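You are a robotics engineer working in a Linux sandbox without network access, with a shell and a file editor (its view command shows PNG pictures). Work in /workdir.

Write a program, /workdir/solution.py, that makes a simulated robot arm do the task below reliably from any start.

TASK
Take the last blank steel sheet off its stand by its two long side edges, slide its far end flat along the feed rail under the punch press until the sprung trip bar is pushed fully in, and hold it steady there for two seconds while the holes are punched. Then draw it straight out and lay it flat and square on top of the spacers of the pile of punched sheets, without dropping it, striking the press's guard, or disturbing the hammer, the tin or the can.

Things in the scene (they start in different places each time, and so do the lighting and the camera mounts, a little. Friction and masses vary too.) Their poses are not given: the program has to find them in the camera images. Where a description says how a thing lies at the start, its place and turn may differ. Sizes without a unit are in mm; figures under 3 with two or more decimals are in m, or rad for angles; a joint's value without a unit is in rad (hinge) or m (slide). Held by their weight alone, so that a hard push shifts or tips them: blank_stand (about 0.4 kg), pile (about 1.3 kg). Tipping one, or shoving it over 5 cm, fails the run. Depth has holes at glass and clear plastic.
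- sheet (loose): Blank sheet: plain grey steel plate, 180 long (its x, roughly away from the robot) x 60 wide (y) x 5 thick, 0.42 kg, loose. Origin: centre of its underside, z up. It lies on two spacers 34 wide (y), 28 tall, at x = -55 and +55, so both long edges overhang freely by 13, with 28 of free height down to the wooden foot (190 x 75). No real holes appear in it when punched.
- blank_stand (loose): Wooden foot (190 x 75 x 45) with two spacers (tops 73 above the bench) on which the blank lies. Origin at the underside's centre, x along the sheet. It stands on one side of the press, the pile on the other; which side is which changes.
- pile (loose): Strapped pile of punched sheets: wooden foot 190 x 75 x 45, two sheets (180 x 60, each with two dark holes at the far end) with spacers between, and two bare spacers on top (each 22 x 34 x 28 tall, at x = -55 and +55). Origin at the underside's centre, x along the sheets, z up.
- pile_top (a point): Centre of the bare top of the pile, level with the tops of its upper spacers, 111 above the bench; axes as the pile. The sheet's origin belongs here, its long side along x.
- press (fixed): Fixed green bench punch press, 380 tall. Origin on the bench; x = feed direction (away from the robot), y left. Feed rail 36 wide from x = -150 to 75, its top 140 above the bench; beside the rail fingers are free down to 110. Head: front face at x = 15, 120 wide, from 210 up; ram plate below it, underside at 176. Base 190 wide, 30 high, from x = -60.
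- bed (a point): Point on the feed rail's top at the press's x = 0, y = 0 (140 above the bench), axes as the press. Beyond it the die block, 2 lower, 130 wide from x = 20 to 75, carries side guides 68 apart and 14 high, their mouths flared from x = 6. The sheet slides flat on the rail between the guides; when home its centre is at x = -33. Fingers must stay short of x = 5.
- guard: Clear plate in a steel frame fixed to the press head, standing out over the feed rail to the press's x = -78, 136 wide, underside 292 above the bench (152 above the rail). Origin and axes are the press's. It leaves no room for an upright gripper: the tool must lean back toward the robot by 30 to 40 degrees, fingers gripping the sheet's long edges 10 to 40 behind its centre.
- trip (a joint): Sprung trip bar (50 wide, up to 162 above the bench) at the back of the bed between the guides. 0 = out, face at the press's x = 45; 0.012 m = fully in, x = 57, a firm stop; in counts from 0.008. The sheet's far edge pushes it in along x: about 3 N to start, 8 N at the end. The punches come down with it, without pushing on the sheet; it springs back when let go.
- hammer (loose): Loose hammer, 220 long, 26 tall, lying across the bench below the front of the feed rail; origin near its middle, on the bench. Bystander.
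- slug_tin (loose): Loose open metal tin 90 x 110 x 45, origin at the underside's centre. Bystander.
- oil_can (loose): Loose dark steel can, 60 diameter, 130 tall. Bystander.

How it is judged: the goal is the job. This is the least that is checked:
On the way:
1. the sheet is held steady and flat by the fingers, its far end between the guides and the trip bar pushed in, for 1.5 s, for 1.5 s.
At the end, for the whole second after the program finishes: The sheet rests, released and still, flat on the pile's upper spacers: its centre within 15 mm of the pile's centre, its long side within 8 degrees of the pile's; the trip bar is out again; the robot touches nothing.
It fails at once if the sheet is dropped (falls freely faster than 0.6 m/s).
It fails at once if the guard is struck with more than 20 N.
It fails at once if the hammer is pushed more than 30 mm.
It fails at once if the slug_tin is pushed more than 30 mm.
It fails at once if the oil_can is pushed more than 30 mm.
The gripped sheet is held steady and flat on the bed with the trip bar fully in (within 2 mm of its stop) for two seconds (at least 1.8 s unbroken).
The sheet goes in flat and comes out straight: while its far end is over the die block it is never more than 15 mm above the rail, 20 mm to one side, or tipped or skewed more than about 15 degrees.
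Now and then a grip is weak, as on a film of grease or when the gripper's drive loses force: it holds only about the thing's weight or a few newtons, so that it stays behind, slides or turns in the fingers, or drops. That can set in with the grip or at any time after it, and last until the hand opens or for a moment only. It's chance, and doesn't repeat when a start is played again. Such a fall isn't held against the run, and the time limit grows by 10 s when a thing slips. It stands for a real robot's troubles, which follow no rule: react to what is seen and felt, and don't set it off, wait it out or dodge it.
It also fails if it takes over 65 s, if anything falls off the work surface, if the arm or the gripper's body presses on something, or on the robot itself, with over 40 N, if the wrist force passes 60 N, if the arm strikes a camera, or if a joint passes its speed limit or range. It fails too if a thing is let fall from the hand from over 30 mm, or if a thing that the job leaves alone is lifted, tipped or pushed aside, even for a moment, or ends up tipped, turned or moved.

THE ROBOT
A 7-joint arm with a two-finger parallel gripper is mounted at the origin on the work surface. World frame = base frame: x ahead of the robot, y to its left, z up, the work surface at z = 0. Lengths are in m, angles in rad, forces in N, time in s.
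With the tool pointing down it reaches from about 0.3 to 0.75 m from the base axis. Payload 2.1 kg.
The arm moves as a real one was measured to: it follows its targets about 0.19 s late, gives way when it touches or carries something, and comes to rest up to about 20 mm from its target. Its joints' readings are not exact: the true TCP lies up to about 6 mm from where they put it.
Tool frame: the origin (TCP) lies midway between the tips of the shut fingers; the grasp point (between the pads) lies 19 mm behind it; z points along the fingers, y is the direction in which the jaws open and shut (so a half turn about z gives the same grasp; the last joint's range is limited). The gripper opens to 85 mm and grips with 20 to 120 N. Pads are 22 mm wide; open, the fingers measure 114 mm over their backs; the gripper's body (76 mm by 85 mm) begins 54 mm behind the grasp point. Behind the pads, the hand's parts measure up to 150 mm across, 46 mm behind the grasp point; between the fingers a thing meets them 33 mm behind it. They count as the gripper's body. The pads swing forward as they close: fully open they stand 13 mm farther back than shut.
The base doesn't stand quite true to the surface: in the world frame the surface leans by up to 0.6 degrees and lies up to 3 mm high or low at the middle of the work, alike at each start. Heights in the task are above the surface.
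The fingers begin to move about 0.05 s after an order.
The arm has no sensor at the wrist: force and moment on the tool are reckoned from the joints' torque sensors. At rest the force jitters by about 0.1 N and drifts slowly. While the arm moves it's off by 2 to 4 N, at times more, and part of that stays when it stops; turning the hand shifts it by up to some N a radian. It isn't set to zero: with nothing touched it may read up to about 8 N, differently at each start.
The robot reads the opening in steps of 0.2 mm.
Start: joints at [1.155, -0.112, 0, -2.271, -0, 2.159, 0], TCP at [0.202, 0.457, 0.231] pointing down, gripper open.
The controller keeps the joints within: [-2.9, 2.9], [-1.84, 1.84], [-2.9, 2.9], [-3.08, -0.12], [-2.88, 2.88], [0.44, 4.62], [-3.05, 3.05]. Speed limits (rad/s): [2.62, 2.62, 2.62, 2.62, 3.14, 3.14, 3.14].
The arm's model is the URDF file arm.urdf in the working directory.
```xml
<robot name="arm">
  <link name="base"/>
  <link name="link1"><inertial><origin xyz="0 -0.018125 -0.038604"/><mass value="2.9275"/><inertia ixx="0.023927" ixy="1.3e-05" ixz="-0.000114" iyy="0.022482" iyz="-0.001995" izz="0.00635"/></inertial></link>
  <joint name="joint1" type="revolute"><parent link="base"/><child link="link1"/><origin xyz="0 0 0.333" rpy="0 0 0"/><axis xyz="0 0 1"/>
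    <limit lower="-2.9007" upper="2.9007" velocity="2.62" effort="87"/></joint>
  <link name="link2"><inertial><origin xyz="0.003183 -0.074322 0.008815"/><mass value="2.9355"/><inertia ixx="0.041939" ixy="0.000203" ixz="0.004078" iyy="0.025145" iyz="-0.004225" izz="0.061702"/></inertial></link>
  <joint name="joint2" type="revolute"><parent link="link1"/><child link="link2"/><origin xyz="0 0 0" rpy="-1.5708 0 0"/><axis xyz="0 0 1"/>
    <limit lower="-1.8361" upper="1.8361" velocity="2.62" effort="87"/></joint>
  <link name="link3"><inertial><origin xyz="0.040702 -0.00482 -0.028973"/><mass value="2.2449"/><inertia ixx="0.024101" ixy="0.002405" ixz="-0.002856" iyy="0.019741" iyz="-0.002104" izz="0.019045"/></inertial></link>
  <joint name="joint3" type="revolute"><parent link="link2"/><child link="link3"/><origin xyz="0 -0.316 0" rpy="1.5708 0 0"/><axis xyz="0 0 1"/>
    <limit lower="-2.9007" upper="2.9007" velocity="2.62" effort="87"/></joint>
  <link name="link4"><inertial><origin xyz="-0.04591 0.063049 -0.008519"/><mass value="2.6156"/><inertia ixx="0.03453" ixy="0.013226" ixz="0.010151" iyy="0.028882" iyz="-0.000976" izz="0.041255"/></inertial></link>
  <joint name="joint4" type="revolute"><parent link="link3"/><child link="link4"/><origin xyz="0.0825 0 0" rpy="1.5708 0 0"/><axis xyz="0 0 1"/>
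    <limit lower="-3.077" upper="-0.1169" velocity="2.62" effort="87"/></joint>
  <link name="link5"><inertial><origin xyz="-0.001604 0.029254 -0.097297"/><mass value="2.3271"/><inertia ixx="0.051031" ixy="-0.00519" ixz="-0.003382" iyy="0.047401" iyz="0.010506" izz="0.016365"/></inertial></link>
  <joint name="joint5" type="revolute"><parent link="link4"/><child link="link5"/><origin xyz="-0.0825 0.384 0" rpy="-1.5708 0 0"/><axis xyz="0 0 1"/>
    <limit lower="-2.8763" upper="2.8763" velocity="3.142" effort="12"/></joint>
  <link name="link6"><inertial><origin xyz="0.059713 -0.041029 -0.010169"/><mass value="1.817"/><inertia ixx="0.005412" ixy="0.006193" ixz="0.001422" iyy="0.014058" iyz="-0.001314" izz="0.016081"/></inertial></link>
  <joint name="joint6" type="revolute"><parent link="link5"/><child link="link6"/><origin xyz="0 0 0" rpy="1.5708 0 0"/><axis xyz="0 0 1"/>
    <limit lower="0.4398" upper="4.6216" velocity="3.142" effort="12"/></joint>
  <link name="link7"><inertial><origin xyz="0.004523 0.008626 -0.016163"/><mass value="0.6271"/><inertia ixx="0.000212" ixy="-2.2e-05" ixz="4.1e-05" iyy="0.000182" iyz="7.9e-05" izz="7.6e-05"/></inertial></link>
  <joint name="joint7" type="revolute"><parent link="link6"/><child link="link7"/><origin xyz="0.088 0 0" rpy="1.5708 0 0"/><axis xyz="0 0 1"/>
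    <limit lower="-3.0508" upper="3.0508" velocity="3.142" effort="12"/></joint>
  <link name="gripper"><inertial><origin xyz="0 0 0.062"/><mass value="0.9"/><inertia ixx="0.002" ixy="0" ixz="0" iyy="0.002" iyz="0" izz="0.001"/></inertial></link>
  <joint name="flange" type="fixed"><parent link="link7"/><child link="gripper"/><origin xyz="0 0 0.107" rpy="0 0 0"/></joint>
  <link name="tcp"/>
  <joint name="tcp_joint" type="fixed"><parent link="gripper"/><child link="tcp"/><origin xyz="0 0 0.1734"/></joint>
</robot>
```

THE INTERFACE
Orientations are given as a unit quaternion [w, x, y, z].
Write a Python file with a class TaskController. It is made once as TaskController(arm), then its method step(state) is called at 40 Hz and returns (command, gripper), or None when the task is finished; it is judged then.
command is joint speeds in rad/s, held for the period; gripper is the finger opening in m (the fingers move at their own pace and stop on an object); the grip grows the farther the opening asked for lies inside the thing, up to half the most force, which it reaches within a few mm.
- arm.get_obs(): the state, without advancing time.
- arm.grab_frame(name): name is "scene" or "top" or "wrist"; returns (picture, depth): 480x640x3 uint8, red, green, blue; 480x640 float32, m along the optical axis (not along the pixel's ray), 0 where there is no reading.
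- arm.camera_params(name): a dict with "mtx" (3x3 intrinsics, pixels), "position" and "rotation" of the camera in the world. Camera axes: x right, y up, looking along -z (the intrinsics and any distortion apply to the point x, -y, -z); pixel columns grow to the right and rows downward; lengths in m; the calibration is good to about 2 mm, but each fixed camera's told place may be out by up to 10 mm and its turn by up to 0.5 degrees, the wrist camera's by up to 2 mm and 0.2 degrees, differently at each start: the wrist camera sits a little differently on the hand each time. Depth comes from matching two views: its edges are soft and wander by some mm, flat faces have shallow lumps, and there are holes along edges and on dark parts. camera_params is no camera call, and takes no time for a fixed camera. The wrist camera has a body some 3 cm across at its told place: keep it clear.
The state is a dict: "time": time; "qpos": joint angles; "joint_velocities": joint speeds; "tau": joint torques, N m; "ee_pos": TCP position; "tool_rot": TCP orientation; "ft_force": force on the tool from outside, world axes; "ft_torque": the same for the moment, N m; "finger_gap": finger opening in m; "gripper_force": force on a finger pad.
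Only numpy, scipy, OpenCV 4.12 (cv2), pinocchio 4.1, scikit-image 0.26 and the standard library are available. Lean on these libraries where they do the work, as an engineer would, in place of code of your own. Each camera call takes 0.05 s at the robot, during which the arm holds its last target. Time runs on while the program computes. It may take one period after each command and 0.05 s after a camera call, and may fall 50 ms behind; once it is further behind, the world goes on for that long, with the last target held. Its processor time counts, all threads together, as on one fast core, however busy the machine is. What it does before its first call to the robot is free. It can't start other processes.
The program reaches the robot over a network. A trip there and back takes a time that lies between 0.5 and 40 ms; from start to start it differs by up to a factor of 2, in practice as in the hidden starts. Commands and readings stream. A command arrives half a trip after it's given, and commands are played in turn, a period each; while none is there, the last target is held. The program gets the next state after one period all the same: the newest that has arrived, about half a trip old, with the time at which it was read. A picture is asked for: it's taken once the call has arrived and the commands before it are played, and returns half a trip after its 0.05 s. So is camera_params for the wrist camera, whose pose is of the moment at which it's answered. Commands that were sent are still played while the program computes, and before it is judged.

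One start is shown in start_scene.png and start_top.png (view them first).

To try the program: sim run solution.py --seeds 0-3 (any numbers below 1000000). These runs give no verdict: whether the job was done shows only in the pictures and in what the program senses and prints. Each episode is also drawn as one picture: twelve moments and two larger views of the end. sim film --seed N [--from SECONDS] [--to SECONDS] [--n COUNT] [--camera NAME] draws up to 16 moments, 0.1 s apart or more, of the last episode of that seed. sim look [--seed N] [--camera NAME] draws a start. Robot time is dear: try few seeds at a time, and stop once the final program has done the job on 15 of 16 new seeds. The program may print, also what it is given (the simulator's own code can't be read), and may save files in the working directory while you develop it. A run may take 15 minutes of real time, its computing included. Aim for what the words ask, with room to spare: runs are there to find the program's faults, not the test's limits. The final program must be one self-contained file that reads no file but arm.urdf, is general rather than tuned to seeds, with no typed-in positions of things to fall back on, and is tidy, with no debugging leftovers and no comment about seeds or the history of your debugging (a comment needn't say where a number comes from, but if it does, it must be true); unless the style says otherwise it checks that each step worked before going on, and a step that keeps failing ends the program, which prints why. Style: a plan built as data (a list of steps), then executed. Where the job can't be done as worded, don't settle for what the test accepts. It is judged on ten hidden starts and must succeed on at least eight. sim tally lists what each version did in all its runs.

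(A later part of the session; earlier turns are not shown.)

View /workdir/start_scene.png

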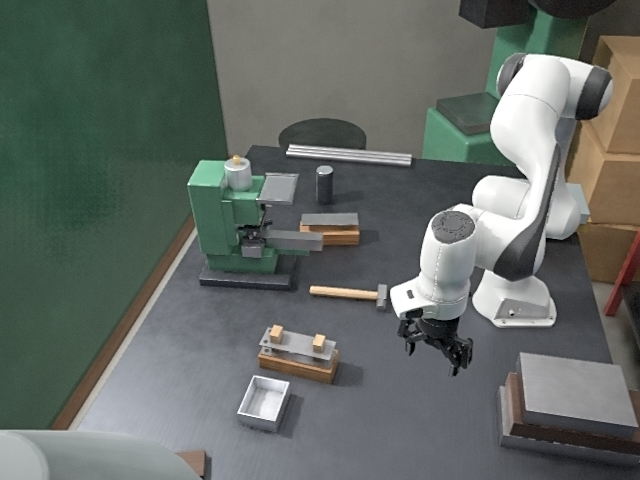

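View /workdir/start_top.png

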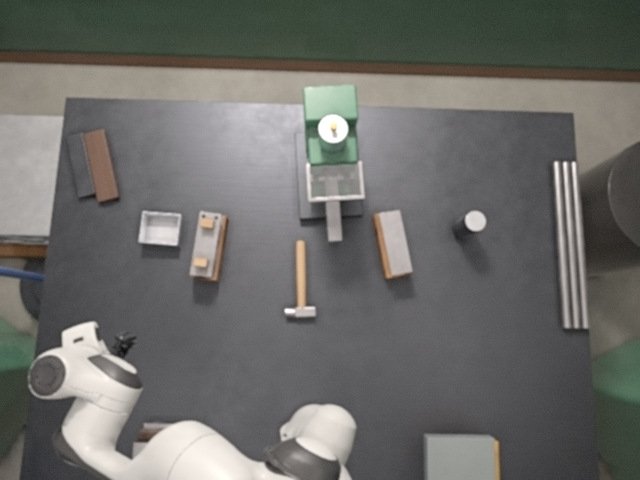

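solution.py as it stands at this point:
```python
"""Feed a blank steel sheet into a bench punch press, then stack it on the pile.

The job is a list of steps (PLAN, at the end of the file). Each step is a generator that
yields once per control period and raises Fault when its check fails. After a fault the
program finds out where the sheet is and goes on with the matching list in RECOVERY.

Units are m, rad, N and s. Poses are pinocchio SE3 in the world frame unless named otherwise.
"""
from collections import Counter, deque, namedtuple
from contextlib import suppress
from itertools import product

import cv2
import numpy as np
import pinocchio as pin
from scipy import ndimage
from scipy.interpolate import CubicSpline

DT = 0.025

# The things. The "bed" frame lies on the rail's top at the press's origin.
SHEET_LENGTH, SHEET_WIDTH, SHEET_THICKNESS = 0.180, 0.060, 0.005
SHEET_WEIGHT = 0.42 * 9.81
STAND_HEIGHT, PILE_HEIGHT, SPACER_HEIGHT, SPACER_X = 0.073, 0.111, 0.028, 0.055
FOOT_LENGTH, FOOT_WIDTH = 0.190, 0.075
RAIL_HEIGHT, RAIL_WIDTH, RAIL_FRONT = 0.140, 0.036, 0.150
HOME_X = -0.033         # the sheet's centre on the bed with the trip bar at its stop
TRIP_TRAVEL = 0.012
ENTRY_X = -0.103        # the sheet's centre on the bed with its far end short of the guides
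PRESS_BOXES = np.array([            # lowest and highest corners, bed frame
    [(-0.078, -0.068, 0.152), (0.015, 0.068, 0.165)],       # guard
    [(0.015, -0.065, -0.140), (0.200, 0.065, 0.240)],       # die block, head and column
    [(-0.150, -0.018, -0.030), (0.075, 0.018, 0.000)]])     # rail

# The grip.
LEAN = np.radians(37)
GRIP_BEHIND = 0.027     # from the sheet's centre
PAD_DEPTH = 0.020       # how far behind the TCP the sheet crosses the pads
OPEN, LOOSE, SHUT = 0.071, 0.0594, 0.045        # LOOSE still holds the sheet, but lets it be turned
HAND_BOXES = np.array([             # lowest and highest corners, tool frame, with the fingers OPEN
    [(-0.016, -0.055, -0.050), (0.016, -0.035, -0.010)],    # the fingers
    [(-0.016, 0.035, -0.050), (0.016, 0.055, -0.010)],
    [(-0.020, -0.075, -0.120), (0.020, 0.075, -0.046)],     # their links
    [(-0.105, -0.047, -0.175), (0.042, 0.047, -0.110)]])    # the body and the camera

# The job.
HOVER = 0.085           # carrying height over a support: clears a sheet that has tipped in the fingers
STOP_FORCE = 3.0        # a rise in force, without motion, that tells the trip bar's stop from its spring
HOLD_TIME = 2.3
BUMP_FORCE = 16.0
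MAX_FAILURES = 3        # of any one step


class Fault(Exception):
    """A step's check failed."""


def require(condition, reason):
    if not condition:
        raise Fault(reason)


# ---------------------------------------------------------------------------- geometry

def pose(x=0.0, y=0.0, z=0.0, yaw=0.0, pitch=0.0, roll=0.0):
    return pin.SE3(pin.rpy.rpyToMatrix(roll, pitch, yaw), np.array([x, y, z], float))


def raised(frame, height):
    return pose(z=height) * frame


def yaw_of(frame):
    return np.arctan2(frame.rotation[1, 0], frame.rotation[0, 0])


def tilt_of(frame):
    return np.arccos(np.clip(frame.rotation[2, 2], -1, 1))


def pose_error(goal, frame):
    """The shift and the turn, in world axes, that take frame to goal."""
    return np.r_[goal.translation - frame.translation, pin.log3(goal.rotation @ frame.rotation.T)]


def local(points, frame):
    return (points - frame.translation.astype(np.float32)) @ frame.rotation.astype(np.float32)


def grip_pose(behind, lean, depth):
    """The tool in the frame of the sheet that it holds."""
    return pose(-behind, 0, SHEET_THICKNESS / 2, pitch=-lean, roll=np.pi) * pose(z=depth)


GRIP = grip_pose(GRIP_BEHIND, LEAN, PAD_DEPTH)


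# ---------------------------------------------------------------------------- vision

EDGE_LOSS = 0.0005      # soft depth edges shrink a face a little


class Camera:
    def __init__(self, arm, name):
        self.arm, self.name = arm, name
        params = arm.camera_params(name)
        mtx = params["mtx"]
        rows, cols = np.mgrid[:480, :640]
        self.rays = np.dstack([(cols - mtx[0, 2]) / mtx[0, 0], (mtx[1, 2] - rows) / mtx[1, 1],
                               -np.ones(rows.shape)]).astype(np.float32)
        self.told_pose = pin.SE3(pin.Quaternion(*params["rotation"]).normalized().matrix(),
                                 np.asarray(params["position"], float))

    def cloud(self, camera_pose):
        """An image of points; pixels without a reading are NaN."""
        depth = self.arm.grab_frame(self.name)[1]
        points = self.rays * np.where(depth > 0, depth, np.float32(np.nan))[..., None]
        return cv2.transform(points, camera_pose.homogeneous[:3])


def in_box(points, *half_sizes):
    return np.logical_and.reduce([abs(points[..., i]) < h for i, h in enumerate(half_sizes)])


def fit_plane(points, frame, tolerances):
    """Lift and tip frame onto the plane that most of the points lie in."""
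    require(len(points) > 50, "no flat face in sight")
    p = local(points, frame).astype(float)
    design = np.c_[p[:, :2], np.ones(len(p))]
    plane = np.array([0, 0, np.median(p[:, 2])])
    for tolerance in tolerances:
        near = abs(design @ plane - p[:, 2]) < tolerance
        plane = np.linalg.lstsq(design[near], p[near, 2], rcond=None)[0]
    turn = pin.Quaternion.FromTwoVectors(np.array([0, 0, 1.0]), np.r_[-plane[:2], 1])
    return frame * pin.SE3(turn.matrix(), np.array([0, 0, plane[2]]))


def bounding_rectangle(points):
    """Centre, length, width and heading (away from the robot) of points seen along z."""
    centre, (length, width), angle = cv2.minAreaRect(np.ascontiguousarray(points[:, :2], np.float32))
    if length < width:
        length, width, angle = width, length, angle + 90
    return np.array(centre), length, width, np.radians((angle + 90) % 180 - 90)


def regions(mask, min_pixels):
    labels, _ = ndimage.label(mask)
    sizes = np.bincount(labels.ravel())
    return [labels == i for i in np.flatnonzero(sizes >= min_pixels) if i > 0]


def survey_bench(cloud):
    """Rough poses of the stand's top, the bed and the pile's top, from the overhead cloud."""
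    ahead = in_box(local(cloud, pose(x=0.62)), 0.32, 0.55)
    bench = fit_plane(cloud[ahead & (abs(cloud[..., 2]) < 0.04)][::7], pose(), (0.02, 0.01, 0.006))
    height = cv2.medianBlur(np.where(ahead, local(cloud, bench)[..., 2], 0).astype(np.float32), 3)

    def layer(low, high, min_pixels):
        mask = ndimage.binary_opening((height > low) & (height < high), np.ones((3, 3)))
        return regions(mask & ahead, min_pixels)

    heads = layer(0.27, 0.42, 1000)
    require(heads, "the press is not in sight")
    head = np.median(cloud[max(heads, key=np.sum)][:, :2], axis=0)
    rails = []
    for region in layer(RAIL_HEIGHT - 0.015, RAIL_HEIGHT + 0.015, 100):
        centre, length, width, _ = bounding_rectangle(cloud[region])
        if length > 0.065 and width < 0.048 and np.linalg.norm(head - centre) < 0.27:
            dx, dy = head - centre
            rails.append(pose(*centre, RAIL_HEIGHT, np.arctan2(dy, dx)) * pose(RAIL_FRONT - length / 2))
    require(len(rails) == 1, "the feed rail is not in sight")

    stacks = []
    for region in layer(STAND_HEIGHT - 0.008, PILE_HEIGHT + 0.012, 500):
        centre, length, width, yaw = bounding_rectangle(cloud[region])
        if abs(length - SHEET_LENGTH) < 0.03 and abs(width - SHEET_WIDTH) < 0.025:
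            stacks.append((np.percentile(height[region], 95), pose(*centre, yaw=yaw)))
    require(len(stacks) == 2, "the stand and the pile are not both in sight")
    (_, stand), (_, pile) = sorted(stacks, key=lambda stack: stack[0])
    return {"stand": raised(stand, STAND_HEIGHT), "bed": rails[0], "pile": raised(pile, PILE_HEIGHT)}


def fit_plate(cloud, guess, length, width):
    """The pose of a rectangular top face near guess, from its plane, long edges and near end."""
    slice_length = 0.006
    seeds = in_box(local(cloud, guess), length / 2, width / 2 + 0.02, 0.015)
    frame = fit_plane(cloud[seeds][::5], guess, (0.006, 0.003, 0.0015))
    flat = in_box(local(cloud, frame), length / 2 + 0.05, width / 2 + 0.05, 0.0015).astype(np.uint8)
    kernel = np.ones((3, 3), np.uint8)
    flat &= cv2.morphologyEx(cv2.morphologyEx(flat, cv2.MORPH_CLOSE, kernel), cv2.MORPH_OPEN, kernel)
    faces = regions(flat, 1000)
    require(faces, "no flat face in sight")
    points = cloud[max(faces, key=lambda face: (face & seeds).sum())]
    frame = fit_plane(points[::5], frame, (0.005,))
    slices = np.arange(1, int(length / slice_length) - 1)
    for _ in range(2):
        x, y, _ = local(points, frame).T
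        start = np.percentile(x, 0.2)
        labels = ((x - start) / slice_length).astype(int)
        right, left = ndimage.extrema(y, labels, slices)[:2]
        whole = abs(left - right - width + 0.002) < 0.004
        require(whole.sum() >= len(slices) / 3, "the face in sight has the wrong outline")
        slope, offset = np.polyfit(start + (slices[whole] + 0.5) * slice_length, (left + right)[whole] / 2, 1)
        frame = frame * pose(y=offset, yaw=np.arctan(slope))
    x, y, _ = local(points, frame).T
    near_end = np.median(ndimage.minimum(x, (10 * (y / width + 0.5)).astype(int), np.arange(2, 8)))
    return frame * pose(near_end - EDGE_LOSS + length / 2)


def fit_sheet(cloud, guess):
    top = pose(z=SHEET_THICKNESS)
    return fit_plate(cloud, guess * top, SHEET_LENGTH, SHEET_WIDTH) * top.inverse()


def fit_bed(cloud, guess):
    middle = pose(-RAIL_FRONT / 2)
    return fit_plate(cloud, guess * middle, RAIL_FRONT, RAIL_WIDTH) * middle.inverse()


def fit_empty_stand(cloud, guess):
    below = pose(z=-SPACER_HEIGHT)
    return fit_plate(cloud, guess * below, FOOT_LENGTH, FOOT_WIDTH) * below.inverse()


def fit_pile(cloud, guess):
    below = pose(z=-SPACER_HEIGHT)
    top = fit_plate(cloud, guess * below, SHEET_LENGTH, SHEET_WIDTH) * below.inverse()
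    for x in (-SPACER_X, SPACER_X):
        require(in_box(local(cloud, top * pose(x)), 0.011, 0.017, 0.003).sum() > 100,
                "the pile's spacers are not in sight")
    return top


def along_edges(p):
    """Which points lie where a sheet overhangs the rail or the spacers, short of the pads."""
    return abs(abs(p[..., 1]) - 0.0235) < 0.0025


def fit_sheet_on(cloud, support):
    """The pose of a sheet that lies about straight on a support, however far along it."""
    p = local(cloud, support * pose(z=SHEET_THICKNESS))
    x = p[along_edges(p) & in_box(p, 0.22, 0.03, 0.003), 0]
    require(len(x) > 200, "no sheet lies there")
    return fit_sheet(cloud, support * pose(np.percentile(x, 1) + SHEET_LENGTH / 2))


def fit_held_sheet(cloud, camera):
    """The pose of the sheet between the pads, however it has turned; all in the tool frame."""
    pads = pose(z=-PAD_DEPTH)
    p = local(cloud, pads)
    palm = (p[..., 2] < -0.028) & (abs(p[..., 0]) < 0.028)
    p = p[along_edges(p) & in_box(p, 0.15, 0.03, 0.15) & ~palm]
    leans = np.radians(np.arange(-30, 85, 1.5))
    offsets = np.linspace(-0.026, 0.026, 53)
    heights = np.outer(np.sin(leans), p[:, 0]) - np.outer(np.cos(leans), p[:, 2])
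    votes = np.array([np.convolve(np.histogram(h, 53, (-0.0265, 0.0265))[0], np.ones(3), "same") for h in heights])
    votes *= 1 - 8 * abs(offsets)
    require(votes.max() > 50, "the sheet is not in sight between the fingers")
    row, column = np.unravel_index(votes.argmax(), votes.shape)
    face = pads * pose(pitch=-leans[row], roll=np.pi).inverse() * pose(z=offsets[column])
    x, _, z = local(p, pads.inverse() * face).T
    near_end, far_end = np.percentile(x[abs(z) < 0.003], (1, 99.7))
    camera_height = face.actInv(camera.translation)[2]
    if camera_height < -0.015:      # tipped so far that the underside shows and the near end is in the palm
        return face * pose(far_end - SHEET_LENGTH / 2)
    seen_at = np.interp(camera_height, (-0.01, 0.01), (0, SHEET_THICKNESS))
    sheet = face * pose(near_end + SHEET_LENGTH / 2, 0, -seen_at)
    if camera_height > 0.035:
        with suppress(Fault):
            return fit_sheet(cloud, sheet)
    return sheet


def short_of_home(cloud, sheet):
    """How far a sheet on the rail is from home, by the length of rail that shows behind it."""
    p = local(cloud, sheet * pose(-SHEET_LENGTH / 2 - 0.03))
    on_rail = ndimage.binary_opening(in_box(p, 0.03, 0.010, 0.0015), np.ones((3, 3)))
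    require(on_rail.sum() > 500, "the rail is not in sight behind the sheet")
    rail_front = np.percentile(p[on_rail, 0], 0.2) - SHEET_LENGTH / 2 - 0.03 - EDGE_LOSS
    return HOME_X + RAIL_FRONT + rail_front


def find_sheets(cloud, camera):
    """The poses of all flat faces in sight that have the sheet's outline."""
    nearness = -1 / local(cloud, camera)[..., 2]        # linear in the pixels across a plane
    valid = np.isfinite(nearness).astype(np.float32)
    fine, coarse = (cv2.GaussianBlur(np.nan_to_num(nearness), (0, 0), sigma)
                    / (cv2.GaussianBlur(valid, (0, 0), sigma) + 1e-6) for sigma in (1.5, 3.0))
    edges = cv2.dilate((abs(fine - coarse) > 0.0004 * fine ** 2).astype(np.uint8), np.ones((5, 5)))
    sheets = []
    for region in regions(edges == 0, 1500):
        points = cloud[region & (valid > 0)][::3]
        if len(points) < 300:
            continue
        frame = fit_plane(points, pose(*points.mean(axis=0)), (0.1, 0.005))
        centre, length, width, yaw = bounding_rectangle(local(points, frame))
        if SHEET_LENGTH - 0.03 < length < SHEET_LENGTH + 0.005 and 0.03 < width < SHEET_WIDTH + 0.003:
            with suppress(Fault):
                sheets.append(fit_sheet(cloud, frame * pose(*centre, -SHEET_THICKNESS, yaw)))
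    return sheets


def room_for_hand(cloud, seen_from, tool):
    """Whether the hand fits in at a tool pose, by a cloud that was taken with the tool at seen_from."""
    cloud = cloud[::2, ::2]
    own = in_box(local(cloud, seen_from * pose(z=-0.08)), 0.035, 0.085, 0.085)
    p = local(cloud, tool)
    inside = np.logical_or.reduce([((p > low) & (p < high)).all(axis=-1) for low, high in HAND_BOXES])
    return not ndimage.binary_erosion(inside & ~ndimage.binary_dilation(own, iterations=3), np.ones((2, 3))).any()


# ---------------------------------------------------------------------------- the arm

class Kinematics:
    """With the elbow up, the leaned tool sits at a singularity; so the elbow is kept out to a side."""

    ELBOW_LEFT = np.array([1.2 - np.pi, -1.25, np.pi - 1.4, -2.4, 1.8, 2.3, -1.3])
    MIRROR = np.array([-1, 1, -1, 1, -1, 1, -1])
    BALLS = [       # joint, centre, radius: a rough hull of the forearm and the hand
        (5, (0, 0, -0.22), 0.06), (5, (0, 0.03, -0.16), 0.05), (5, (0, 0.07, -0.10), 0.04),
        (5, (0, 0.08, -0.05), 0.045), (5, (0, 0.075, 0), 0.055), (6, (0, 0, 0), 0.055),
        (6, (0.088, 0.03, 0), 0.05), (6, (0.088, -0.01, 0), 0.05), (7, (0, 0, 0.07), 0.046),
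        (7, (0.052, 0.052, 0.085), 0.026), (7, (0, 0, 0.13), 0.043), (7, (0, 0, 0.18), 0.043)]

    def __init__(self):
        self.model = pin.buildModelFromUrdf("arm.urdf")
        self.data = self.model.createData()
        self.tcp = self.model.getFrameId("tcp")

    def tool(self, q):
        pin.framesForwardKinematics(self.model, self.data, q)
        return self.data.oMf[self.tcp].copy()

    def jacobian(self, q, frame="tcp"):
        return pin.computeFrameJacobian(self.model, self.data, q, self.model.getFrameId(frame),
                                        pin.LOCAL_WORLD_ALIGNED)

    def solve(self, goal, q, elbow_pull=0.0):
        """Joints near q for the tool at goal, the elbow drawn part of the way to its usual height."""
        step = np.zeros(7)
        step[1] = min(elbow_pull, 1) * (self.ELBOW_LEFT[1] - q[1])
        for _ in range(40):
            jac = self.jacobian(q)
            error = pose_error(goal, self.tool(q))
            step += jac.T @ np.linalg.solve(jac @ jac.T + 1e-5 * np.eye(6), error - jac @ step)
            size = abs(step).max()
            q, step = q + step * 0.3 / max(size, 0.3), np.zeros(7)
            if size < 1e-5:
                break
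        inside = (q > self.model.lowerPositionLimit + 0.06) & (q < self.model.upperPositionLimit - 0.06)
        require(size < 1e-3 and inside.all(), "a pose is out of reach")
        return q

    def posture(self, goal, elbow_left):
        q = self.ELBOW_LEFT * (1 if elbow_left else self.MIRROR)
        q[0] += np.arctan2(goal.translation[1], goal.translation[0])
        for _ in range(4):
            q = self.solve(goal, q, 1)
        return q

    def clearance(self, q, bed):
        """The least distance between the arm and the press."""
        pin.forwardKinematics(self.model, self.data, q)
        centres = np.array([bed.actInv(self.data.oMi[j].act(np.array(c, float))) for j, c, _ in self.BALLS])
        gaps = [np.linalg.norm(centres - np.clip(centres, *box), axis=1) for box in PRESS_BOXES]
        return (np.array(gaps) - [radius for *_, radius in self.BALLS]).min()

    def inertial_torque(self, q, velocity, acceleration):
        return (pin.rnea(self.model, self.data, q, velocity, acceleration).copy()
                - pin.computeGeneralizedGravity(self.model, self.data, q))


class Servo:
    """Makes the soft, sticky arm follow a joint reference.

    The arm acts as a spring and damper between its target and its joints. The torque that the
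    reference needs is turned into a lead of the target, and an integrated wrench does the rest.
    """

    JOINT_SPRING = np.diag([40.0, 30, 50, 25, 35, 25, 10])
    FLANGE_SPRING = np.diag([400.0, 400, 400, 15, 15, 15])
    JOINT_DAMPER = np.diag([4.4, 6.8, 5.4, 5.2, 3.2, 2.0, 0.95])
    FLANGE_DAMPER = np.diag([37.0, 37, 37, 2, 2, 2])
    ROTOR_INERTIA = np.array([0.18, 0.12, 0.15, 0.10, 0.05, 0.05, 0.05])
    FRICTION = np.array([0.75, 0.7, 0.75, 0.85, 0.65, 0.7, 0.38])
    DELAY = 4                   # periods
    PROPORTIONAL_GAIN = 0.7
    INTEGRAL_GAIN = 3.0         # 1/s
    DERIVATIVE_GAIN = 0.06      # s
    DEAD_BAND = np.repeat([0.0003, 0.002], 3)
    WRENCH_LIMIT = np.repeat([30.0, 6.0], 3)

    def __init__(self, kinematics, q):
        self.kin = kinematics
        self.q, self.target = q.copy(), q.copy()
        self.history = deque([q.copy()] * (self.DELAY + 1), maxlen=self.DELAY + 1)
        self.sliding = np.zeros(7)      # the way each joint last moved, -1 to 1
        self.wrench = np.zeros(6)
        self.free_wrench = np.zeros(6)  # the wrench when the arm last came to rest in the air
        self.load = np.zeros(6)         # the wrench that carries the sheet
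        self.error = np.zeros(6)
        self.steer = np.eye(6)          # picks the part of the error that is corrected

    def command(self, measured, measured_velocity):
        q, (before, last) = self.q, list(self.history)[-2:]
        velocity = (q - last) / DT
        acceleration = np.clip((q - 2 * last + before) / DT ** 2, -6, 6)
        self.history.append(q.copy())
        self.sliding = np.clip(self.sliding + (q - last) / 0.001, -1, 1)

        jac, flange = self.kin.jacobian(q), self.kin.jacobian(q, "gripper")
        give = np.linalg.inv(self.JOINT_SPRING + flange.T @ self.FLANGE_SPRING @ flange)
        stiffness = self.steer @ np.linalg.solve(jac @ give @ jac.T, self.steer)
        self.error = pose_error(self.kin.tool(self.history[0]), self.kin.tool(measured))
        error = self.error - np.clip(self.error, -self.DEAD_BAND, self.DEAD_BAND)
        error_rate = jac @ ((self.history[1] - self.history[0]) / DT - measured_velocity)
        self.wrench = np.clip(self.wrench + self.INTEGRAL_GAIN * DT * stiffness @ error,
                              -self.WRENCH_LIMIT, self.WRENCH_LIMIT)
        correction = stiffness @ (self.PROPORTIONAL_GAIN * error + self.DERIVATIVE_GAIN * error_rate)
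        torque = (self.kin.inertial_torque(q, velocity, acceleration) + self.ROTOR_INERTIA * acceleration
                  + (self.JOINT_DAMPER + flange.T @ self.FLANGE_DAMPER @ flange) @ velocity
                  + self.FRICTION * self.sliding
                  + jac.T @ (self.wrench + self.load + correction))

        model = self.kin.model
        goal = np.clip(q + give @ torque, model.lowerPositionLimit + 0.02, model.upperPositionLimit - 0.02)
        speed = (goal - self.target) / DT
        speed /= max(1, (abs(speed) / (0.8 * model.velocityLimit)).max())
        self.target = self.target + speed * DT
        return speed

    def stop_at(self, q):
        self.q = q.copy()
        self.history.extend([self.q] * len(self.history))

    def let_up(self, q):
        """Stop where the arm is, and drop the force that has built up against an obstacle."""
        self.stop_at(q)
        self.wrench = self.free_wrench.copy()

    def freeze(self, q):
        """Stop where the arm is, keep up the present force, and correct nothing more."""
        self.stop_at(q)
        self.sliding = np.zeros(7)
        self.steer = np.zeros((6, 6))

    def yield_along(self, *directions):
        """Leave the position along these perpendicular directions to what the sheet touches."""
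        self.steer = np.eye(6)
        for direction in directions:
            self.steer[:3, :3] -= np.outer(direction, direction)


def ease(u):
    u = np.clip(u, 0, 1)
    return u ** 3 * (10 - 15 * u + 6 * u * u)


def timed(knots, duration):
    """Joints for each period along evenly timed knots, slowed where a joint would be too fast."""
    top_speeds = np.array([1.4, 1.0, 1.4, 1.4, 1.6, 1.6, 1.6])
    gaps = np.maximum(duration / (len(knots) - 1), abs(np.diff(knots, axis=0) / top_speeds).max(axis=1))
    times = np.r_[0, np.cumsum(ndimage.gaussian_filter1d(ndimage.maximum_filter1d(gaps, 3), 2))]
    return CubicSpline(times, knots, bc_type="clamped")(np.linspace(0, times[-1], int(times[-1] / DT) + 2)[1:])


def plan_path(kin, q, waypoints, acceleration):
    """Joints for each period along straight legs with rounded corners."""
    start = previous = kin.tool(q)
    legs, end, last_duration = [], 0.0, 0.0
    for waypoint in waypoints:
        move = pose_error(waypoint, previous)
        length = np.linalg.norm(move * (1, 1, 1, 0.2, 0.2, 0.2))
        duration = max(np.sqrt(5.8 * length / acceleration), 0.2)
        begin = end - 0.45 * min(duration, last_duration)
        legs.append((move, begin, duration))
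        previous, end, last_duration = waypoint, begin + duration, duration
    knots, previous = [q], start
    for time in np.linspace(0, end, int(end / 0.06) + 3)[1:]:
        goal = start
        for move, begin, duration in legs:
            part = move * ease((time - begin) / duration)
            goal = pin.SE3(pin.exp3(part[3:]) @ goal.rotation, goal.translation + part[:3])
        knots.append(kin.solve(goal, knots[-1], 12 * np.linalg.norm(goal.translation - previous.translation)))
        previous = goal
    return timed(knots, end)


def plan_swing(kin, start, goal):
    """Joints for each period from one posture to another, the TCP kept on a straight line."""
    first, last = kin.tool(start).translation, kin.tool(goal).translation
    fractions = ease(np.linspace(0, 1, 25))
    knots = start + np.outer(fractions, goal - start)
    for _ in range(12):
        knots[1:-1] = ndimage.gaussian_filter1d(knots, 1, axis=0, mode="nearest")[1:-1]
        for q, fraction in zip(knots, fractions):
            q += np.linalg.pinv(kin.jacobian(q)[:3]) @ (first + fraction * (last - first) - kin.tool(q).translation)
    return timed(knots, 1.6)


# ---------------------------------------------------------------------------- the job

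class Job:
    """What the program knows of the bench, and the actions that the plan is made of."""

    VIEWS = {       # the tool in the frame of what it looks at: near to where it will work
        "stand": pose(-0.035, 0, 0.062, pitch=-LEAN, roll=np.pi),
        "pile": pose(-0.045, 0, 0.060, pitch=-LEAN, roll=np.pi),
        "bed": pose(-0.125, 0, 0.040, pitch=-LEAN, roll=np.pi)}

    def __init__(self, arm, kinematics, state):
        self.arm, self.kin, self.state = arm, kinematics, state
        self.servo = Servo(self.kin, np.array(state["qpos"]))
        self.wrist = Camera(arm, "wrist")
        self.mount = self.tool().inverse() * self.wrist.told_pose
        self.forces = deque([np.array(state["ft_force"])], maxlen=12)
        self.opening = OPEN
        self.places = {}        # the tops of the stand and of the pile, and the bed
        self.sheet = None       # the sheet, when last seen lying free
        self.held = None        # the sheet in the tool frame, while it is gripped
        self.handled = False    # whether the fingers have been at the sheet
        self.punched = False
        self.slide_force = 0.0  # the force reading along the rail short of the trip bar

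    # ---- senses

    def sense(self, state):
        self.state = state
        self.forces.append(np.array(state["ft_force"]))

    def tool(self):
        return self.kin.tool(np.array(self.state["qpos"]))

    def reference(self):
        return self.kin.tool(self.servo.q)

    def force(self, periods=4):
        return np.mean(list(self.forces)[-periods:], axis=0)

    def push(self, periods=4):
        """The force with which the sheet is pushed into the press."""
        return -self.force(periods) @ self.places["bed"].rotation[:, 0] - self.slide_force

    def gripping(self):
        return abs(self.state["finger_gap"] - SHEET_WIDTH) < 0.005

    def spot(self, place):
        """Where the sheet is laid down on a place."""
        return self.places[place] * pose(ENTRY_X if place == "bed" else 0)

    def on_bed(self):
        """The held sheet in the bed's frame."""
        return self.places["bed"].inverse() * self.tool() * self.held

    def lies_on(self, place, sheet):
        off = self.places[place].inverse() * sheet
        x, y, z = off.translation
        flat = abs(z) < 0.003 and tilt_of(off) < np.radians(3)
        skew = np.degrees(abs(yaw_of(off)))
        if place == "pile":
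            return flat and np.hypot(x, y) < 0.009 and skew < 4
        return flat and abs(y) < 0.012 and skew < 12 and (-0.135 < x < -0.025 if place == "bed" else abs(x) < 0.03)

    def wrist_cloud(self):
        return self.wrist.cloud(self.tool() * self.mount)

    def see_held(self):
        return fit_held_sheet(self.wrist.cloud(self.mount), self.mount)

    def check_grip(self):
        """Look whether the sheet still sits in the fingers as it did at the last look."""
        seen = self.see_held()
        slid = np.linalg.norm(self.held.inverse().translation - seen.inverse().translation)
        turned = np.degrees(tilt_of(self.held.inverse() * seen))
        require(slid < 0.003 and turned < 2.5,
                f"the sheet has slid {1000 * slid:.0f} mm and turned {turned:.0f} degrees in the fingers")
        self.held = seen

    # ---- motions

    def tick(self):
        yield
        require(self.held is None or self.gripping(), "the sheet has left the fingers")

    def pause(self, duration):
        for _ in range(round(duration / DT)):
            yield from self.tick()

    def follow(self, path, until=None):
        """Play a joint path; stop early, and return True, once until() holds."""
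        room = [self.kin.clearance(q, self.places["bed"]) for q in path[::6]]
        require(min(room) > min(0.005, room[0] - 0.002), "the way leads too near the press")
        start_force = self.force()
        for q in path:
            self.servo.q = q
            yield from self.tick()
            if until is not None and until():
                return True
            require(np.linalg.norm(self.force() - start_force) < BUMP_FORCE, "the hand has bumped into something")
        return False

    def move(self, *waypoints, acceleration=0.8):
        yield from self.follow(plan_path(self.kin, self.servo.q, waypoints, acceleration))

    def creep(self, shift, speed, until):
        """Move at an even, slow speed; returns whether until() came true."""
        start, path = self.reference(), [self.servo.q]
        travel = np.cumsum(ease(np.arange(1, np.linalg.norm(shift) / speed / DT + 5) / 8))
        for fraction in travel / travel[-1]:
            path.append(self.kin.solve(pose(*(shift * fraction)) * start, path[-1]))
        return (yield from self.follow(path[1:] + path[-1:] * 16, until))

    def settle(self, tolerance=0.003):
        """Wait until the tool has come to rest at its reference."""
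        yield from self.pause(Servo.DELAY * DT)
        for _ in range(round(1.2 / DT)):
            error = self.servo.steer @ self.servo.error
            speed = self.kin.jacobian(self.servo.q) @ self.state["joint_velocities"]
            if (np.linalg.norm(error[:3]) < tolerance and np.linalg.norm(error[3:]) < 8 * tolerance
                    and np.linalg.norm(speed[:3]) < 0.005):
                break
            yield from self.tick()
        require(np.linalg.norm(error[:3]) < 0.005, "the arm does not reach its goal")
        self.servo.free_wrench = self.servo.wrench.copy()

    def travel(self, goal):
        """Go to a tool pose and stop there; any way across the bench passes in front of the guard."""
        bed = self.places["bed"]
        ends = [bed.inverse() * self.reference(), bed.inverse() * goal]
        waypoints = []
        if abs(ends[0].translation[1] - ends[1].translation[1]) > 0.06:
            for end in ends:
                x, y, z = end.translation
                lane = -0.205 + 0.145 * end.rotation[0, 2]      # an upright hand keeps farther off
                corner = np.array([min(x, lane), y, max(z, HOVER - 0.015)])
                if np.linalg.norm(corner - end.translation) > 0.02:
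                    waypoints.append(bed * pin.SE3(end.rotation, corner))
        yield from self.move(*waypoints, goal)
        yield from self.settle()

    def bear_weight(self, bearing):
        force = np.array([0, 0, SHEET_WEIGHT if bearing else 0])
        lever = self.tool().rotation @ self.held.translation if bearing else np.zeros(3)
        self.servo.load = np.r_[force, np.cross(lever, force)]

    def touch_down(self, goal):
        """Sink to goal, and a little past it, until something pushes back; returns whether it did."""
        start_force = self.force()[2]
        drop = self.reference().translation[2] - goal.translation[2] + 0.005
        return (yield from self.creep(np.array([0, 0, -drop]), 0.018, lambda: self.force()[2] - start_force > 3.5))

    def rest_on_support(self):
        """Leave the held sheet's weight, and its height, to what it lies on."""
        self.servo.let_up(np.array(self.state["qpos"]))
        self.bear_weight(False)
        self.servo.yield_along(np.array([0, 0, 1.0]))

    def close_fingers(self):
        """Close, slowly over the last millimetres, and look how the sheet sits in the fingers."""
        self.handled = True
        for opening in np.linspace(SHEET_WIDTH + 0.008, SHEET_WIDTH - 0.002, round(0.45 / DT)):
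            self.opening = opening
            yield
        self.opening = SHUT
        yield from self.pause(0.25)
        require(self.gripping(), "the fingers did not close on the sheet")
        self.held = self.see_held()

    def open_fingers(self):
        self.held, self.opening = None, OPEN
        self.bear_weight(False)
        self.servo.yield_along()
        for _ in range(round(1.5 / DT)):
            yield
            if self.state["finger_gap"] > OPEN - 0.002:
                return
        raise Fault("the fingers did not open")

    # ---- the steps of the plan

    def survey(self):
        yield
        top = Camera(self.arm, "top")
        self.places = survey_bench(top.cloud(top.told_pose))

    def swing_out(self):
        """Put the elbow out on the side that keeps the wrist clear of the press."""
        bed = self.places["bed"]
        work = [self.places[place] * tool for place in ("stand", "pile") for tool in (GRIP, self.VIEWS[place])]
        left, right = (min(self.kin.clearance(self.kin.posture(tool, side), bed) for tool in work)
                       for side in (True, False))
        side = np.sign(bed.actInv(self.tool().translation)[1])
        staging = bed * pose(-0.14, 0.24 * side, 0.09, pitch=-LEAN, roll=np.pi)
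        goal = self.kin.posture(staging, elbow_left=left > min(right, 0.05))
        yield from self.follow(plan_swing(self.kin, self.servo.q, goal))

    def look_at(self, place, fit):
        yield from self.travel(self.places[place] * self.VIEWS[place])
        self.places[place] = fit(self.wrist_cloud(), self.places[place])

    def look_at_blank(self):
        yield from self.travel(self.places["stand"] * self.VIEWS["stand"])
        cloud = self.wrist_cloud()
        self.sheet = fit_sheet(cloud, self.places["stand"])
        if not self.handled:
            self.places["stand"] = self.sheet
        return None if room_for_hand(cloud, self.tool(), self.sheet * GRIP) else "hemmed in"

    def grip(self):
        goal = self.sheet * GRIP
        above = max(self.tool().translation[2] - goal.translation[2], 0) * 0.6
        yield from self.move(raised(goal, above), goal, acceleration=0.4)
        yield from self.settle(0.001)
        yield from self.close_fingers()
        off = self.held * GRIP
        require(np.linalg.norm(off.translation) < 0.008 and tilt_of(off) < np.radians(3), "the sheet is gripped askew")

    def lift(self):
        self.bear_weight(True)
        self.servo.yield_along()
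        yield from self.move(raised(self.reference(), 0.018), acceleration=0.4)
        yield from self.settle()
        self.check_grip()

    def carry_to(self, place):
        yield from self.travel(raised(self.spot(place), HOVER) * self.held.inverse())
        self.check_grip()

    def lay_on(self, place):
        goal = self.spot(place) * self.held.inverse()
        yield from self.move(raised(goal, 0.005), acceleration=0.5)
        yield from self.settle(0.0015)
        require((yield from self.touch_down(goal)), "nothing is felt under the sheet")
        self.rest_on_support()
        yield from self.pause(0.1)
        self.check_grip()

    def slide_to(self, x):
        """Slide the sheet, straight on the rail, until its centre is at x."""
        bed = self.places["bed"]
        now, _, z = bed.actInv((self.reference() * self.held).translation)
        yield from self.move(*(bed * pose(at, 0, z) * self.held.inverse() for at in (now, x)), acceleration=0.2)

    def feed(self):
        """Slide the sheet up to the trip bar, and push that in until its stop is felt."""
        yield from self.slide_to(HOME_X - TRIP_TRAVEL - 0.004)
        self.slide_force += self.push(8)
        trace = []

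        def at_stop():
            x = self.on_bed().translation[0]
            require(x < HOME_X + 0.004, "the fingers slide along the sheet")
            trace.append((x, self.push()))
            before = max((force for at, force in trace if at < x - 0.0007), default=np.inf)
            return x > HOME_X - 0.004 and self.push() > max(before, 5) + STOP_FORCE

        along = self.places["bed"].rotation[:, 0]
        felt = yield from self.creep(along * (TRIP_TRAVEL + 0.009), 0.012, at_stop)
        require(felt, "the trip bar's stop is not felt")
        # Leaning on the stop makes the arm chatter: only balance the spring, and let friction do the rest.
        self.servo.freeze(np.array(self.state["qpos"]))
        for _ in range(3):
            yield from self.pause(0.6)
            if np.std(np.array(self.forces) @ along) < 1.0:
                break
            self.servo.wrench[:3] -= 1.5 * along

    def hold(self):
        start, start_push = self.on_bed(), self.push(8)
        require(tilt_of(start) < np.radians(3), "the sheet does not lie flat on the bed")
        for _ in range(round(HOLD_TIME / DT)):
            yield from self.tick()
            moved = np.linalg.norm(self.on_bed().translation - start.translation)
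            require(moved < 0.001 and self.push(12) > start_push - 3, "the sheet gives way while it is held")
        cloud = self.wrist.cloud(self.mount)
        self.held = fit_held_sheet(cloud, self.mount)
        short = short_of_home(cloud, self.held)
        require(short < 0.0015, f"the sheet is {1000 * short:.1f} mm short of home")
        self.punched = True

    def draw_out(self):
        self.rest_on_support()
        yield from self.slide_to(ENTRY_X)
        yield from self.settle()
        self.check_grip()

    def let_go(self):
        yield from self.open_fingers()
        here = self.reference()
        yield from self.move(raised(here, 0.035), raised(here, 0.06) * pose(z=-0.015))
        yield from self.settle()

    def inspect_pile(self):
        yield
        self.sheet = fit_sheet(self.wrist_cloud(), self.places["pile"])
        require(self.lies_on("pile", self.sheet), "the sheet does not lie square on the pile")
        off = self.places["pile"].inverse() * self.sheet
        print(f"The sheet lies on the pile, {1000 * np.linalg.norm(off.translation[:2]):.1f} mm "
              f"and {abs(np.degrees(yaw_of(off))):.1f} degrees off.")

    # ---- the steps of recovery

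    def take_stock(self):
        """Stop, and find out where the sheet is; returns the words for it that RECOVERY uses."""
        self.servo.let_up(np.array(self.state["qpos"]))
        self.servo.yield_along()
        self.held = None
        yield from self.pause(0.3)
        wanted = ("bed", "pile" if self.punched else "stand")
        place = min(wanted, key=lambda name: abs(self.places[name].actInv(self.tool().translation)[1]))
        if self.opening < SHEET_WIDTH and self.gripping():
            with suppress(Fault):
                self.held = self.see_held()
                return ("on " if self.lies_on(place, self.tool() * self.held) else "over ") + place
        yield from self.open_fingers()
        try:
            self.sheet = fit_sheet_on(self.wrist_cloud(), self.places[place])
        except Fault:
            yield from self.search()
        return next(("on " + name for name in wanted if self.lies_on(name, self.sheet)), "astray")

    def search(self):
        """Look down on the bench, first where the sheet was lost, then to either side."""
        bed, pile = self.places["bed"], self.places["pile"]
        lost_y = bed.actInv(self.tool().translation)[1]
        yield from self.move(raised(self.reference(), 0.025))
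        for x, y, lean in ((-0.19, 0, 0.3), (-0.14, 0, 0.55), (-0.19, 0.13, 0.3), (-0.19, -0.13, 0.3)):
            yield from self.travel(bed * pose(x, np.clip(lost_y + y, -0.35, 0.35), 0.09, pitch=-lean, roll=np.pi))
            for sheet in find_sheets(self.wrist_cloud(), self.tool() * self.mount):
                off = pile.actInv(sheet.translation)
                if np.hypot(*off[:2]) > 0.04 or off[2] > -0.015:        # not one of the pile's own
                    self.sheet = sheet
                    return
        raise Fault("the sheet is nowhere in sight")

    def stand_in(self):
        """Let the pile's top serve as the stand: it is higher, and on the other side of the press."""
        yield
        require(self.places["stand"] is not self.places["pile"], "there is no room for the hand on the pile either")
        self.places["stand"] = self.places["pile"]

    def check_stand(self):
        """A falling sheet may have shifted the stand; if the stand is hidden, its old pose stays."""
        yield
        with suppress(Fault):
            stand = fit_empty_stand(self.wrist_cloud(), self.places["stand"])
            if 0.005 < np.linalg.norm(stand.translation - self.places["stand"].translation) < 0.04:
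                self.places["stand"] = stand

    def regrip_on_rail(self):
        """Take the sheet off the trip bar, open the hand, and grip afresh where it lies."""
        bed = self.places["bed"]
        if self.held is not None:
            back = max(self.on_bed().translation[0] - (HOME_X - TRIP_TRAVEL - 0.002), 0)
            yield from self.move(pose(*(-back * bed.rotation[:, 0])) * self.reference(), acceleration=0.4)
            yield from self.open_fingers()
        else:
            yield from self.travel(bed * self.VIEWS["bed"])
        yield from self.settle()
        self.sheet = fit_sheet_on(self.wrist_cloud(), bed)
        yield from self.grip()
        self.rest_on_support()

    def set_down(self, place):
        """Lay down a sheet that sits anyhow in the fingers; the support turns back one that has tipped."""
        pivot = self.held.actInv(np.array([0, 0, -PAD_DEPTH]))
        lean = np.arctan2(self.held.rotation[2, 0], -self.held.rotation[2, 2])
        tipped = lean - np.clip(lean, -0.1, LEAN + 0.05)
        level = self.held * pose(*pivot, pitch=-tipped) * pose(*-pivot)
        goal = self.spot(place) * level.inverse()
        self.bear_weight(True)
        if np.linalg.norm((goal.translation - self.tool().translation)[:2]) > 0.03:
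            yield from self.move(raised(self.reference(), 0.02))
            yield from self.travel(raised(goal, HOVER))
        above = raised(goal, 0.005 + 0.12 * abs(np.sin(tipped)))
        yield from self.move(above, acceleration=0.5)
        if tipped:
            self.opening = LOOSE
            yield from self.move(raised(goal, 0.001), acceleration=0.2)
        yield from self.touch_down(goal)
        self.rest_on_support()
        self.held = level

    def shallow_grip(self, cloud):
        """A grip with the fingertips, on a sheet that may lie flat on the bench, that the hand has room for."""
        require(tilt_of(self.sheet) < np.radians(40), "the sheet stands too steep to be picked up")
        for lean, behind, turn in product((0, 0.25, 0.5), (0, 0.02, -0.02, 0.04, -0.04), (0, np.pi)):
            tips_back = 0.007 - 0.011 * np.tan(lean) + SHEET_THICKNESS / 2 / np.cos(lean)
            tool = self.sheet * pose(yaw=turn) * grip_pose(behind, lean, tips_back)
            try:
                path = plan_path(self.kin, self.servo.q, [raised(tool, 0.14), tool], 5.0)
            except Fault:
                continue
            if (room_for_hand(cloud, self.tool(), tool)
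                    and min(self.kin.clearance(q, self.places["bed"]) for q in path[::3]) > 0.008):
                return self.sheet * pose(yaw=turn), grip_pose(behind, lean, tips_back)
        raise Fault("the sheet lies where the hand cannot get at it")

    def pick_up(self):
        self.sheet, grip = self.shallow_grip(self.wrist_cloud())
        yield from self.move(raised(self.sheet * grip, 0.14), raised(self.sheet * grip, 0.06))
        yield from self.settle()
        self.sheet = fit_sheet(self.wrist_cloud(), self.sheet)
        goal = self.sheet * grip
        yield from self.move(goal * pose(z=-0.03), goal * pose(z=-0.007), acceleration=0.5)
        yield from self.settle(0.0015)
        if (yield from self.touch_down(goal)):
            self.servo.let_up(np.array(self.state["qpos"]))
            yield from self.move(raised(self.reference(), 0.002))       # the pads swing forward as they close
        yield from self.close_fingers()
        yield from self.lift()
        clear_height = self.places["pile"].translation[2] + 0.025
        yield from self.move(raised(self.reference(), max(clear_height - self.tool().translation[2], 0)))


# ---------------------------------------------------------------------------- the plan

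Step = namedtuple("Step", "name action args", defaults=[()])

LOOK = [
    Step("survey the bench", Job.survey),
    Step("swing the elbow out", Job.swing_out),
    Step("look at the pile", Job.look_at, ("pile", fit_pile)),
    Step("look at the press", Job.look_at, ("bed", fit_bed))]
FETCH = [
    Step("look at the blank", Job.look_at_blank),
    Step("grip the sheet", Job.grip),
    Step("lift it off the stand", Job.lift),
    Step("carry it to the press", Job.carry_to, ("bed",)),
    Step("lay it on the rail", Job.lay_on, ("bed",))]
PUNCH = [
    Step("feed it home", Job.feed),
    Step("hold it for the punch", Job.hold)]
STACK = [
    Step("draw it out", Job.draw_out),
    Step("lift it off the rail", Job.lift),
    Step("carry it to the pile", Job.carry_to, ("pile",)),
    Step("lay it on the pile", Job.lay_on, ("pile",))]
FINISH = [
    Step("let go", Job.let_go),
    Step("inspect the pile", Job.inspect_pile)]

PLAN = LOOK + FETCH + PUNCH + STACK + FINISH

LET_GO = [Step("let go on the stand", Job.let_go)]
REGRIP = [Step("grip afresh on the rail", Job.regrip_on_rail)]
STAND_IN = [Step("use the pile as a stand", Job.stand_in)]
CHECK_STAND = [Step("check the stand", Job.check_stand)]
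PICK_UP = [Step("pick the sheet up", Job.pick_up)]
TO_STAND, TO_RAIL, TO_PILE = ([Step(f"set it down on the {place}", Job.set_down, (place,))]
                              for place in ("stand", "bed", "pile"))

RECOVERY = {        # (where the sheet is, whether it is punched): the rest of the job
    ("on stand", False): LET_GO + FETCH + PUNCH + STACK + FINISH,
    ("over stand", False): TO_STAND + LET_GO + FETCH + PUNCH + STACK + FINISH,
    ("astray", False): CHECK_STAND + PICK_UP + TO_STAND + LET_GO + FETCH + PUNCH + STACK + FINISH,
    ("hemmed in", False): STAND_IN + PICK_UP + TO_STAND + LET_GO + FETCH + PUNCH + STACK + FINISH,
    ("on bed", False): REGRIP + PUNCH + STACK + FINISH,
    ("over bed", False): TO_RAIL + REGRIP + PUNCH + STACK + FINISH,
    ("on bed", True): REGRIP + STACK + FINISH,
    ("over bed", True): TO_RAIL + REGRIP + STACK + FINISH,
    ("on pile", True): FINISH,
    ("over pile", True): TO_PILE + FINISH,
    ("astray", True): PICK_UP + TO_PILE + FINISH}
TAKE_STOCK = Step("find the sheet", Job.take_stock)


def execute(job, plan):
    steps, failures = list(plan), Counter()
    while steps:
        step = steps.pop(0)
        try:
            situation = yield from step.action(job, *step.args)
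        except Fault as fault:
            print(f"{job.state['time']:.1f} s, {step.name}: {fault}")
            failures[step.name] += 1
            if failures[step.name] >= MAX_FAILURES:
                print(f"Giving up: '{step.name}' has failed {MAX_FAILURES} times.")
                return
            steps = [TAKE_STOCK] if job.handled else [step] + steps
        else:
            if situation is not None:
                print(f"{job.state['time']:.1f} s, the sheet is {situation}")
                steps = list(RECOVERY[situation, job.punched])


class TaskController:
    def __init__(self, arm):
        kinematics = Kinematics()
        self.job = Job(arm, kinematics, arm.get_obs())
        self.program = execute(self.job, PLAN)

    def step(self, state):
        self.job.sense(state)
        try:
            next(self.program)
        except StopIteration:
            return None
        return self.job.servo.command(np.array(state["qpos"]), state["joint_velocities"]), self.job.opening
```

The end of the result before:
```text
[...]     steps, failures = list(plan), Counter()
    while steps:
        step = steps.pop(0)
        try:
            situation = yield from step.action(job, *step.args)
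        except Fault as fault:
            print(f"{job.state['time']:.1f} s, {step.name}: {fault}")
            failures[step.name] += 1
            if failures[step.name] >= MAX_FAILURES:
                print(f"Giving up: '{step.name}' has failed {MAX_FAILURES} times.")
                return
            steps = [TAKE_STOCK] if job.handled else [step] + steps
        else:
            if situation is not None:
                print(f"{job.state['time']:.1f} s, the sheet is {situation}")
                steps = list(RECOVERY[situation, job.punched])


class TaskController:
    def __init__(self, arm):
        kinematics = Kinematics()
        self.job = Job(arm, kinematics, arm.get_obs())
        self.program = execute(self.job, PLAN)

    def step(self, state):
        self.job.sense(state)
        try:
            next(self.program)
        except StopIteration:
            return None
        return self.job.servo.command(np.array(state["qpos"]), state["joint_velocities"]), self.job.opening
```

```bash
cd /workdir; python3 - <<'E'
s=open('solution.py').read()
def rep(a,b):
    global s
    assert a in s,a
    s=s.replace(a,b)
rep('"stand": pose(-0.035, 0, 0.062,','"stand": pose(-0.035, 0, 0.075,')
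rep('''program finds out where the sheet is and goes on with the matching list in RECOVERY.
''','''program finds out where the sheet is. A step that returns such a finding replaces the rest
of the plan with the matching list in RECOVERY.
''')
rep("0.32, 0.55)\n","0.32, 0.55)      # the arm's working area\n")
rep("    leans = np.radians(np.arange(-30","    # The points vote for the lean and the offset of the face; the face must pass near the pads.\n    leans = np.radians(np.arange(-30")
rep("            tips_back = 0.007 - 0.011 * np.tan(lean) + SHEET_THICKNESS / 2 / np.cos(lean)\n","            # At this depth the pads' lowest corner is level with the sheet's underside.\n            depth = 0.007 - 0.011 * np.tan(lean) + SHEET_THICKNESS / 2 / np.cos(lean)\n")
s=s.replace("tips_back","depth")
rep("def ease(u):\n",'def ease(u):\n    """A smooth step from 0 to 1; its greatest acceleration is 5.8."""\n')
rep("        knots.append(kin.solve(goal, knots[-1], 12 * np.linalg.norm(goal.translation - previous.translation)))\n","        elbow_pull = 12 * np.linalg.norm(goal.translation - previous.translation)\n        knots.append(kin.solve(goal, knots[-1], elbow_pull))\n")
open('solution.py','w').write(s)
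E
cat solution.py > dev/logged.py; cat >> dev/logged.py <<'E'

class TaskController:
    def __init__(s,arm): s.arm=arm
    def step(s,st):
        c=Camera(s.arm,'top');P=c.cloud(c.told_pose);pl=survey_bench(P)
        h=cv2.medianBlur(np.nan_to_num(P[...,2]),3);m=ndimage.binary_opening((h>.065)&(h<.123),np.ones((3,3)))&(P[...,1]<-.15)&(P[...,0]>.3)
        R=sorted(regions(m,15),key=np.sum);print('gap px',[round(ndimage.distance_transform_edt(~R[-1])[r].min(),1) for r in R[:-1]])
E
for s in 149 163 194 181 230; do sim run dev/logged.py --seeds $s | grep -v -e peaks -e printed -e drawn -e '^1 run'; done
```

```text
seed 149: ran (1.37 s)
    gap px [np.float64(16.1)]
seed 163: ran (1.37 s)
    gap px [np.float64(15.0)]
seed 194: ran (1.36 s)
    gap px [np.float64(14.0)]
seed 181: ran (1.42 s, 0.07 s of it while the program computed)
    gap px [np.float64(20.0)]
seed 230: ran (1.53 s, 0.17 s of it while the program computed)
    gap px [np.float64(16.3)]
```

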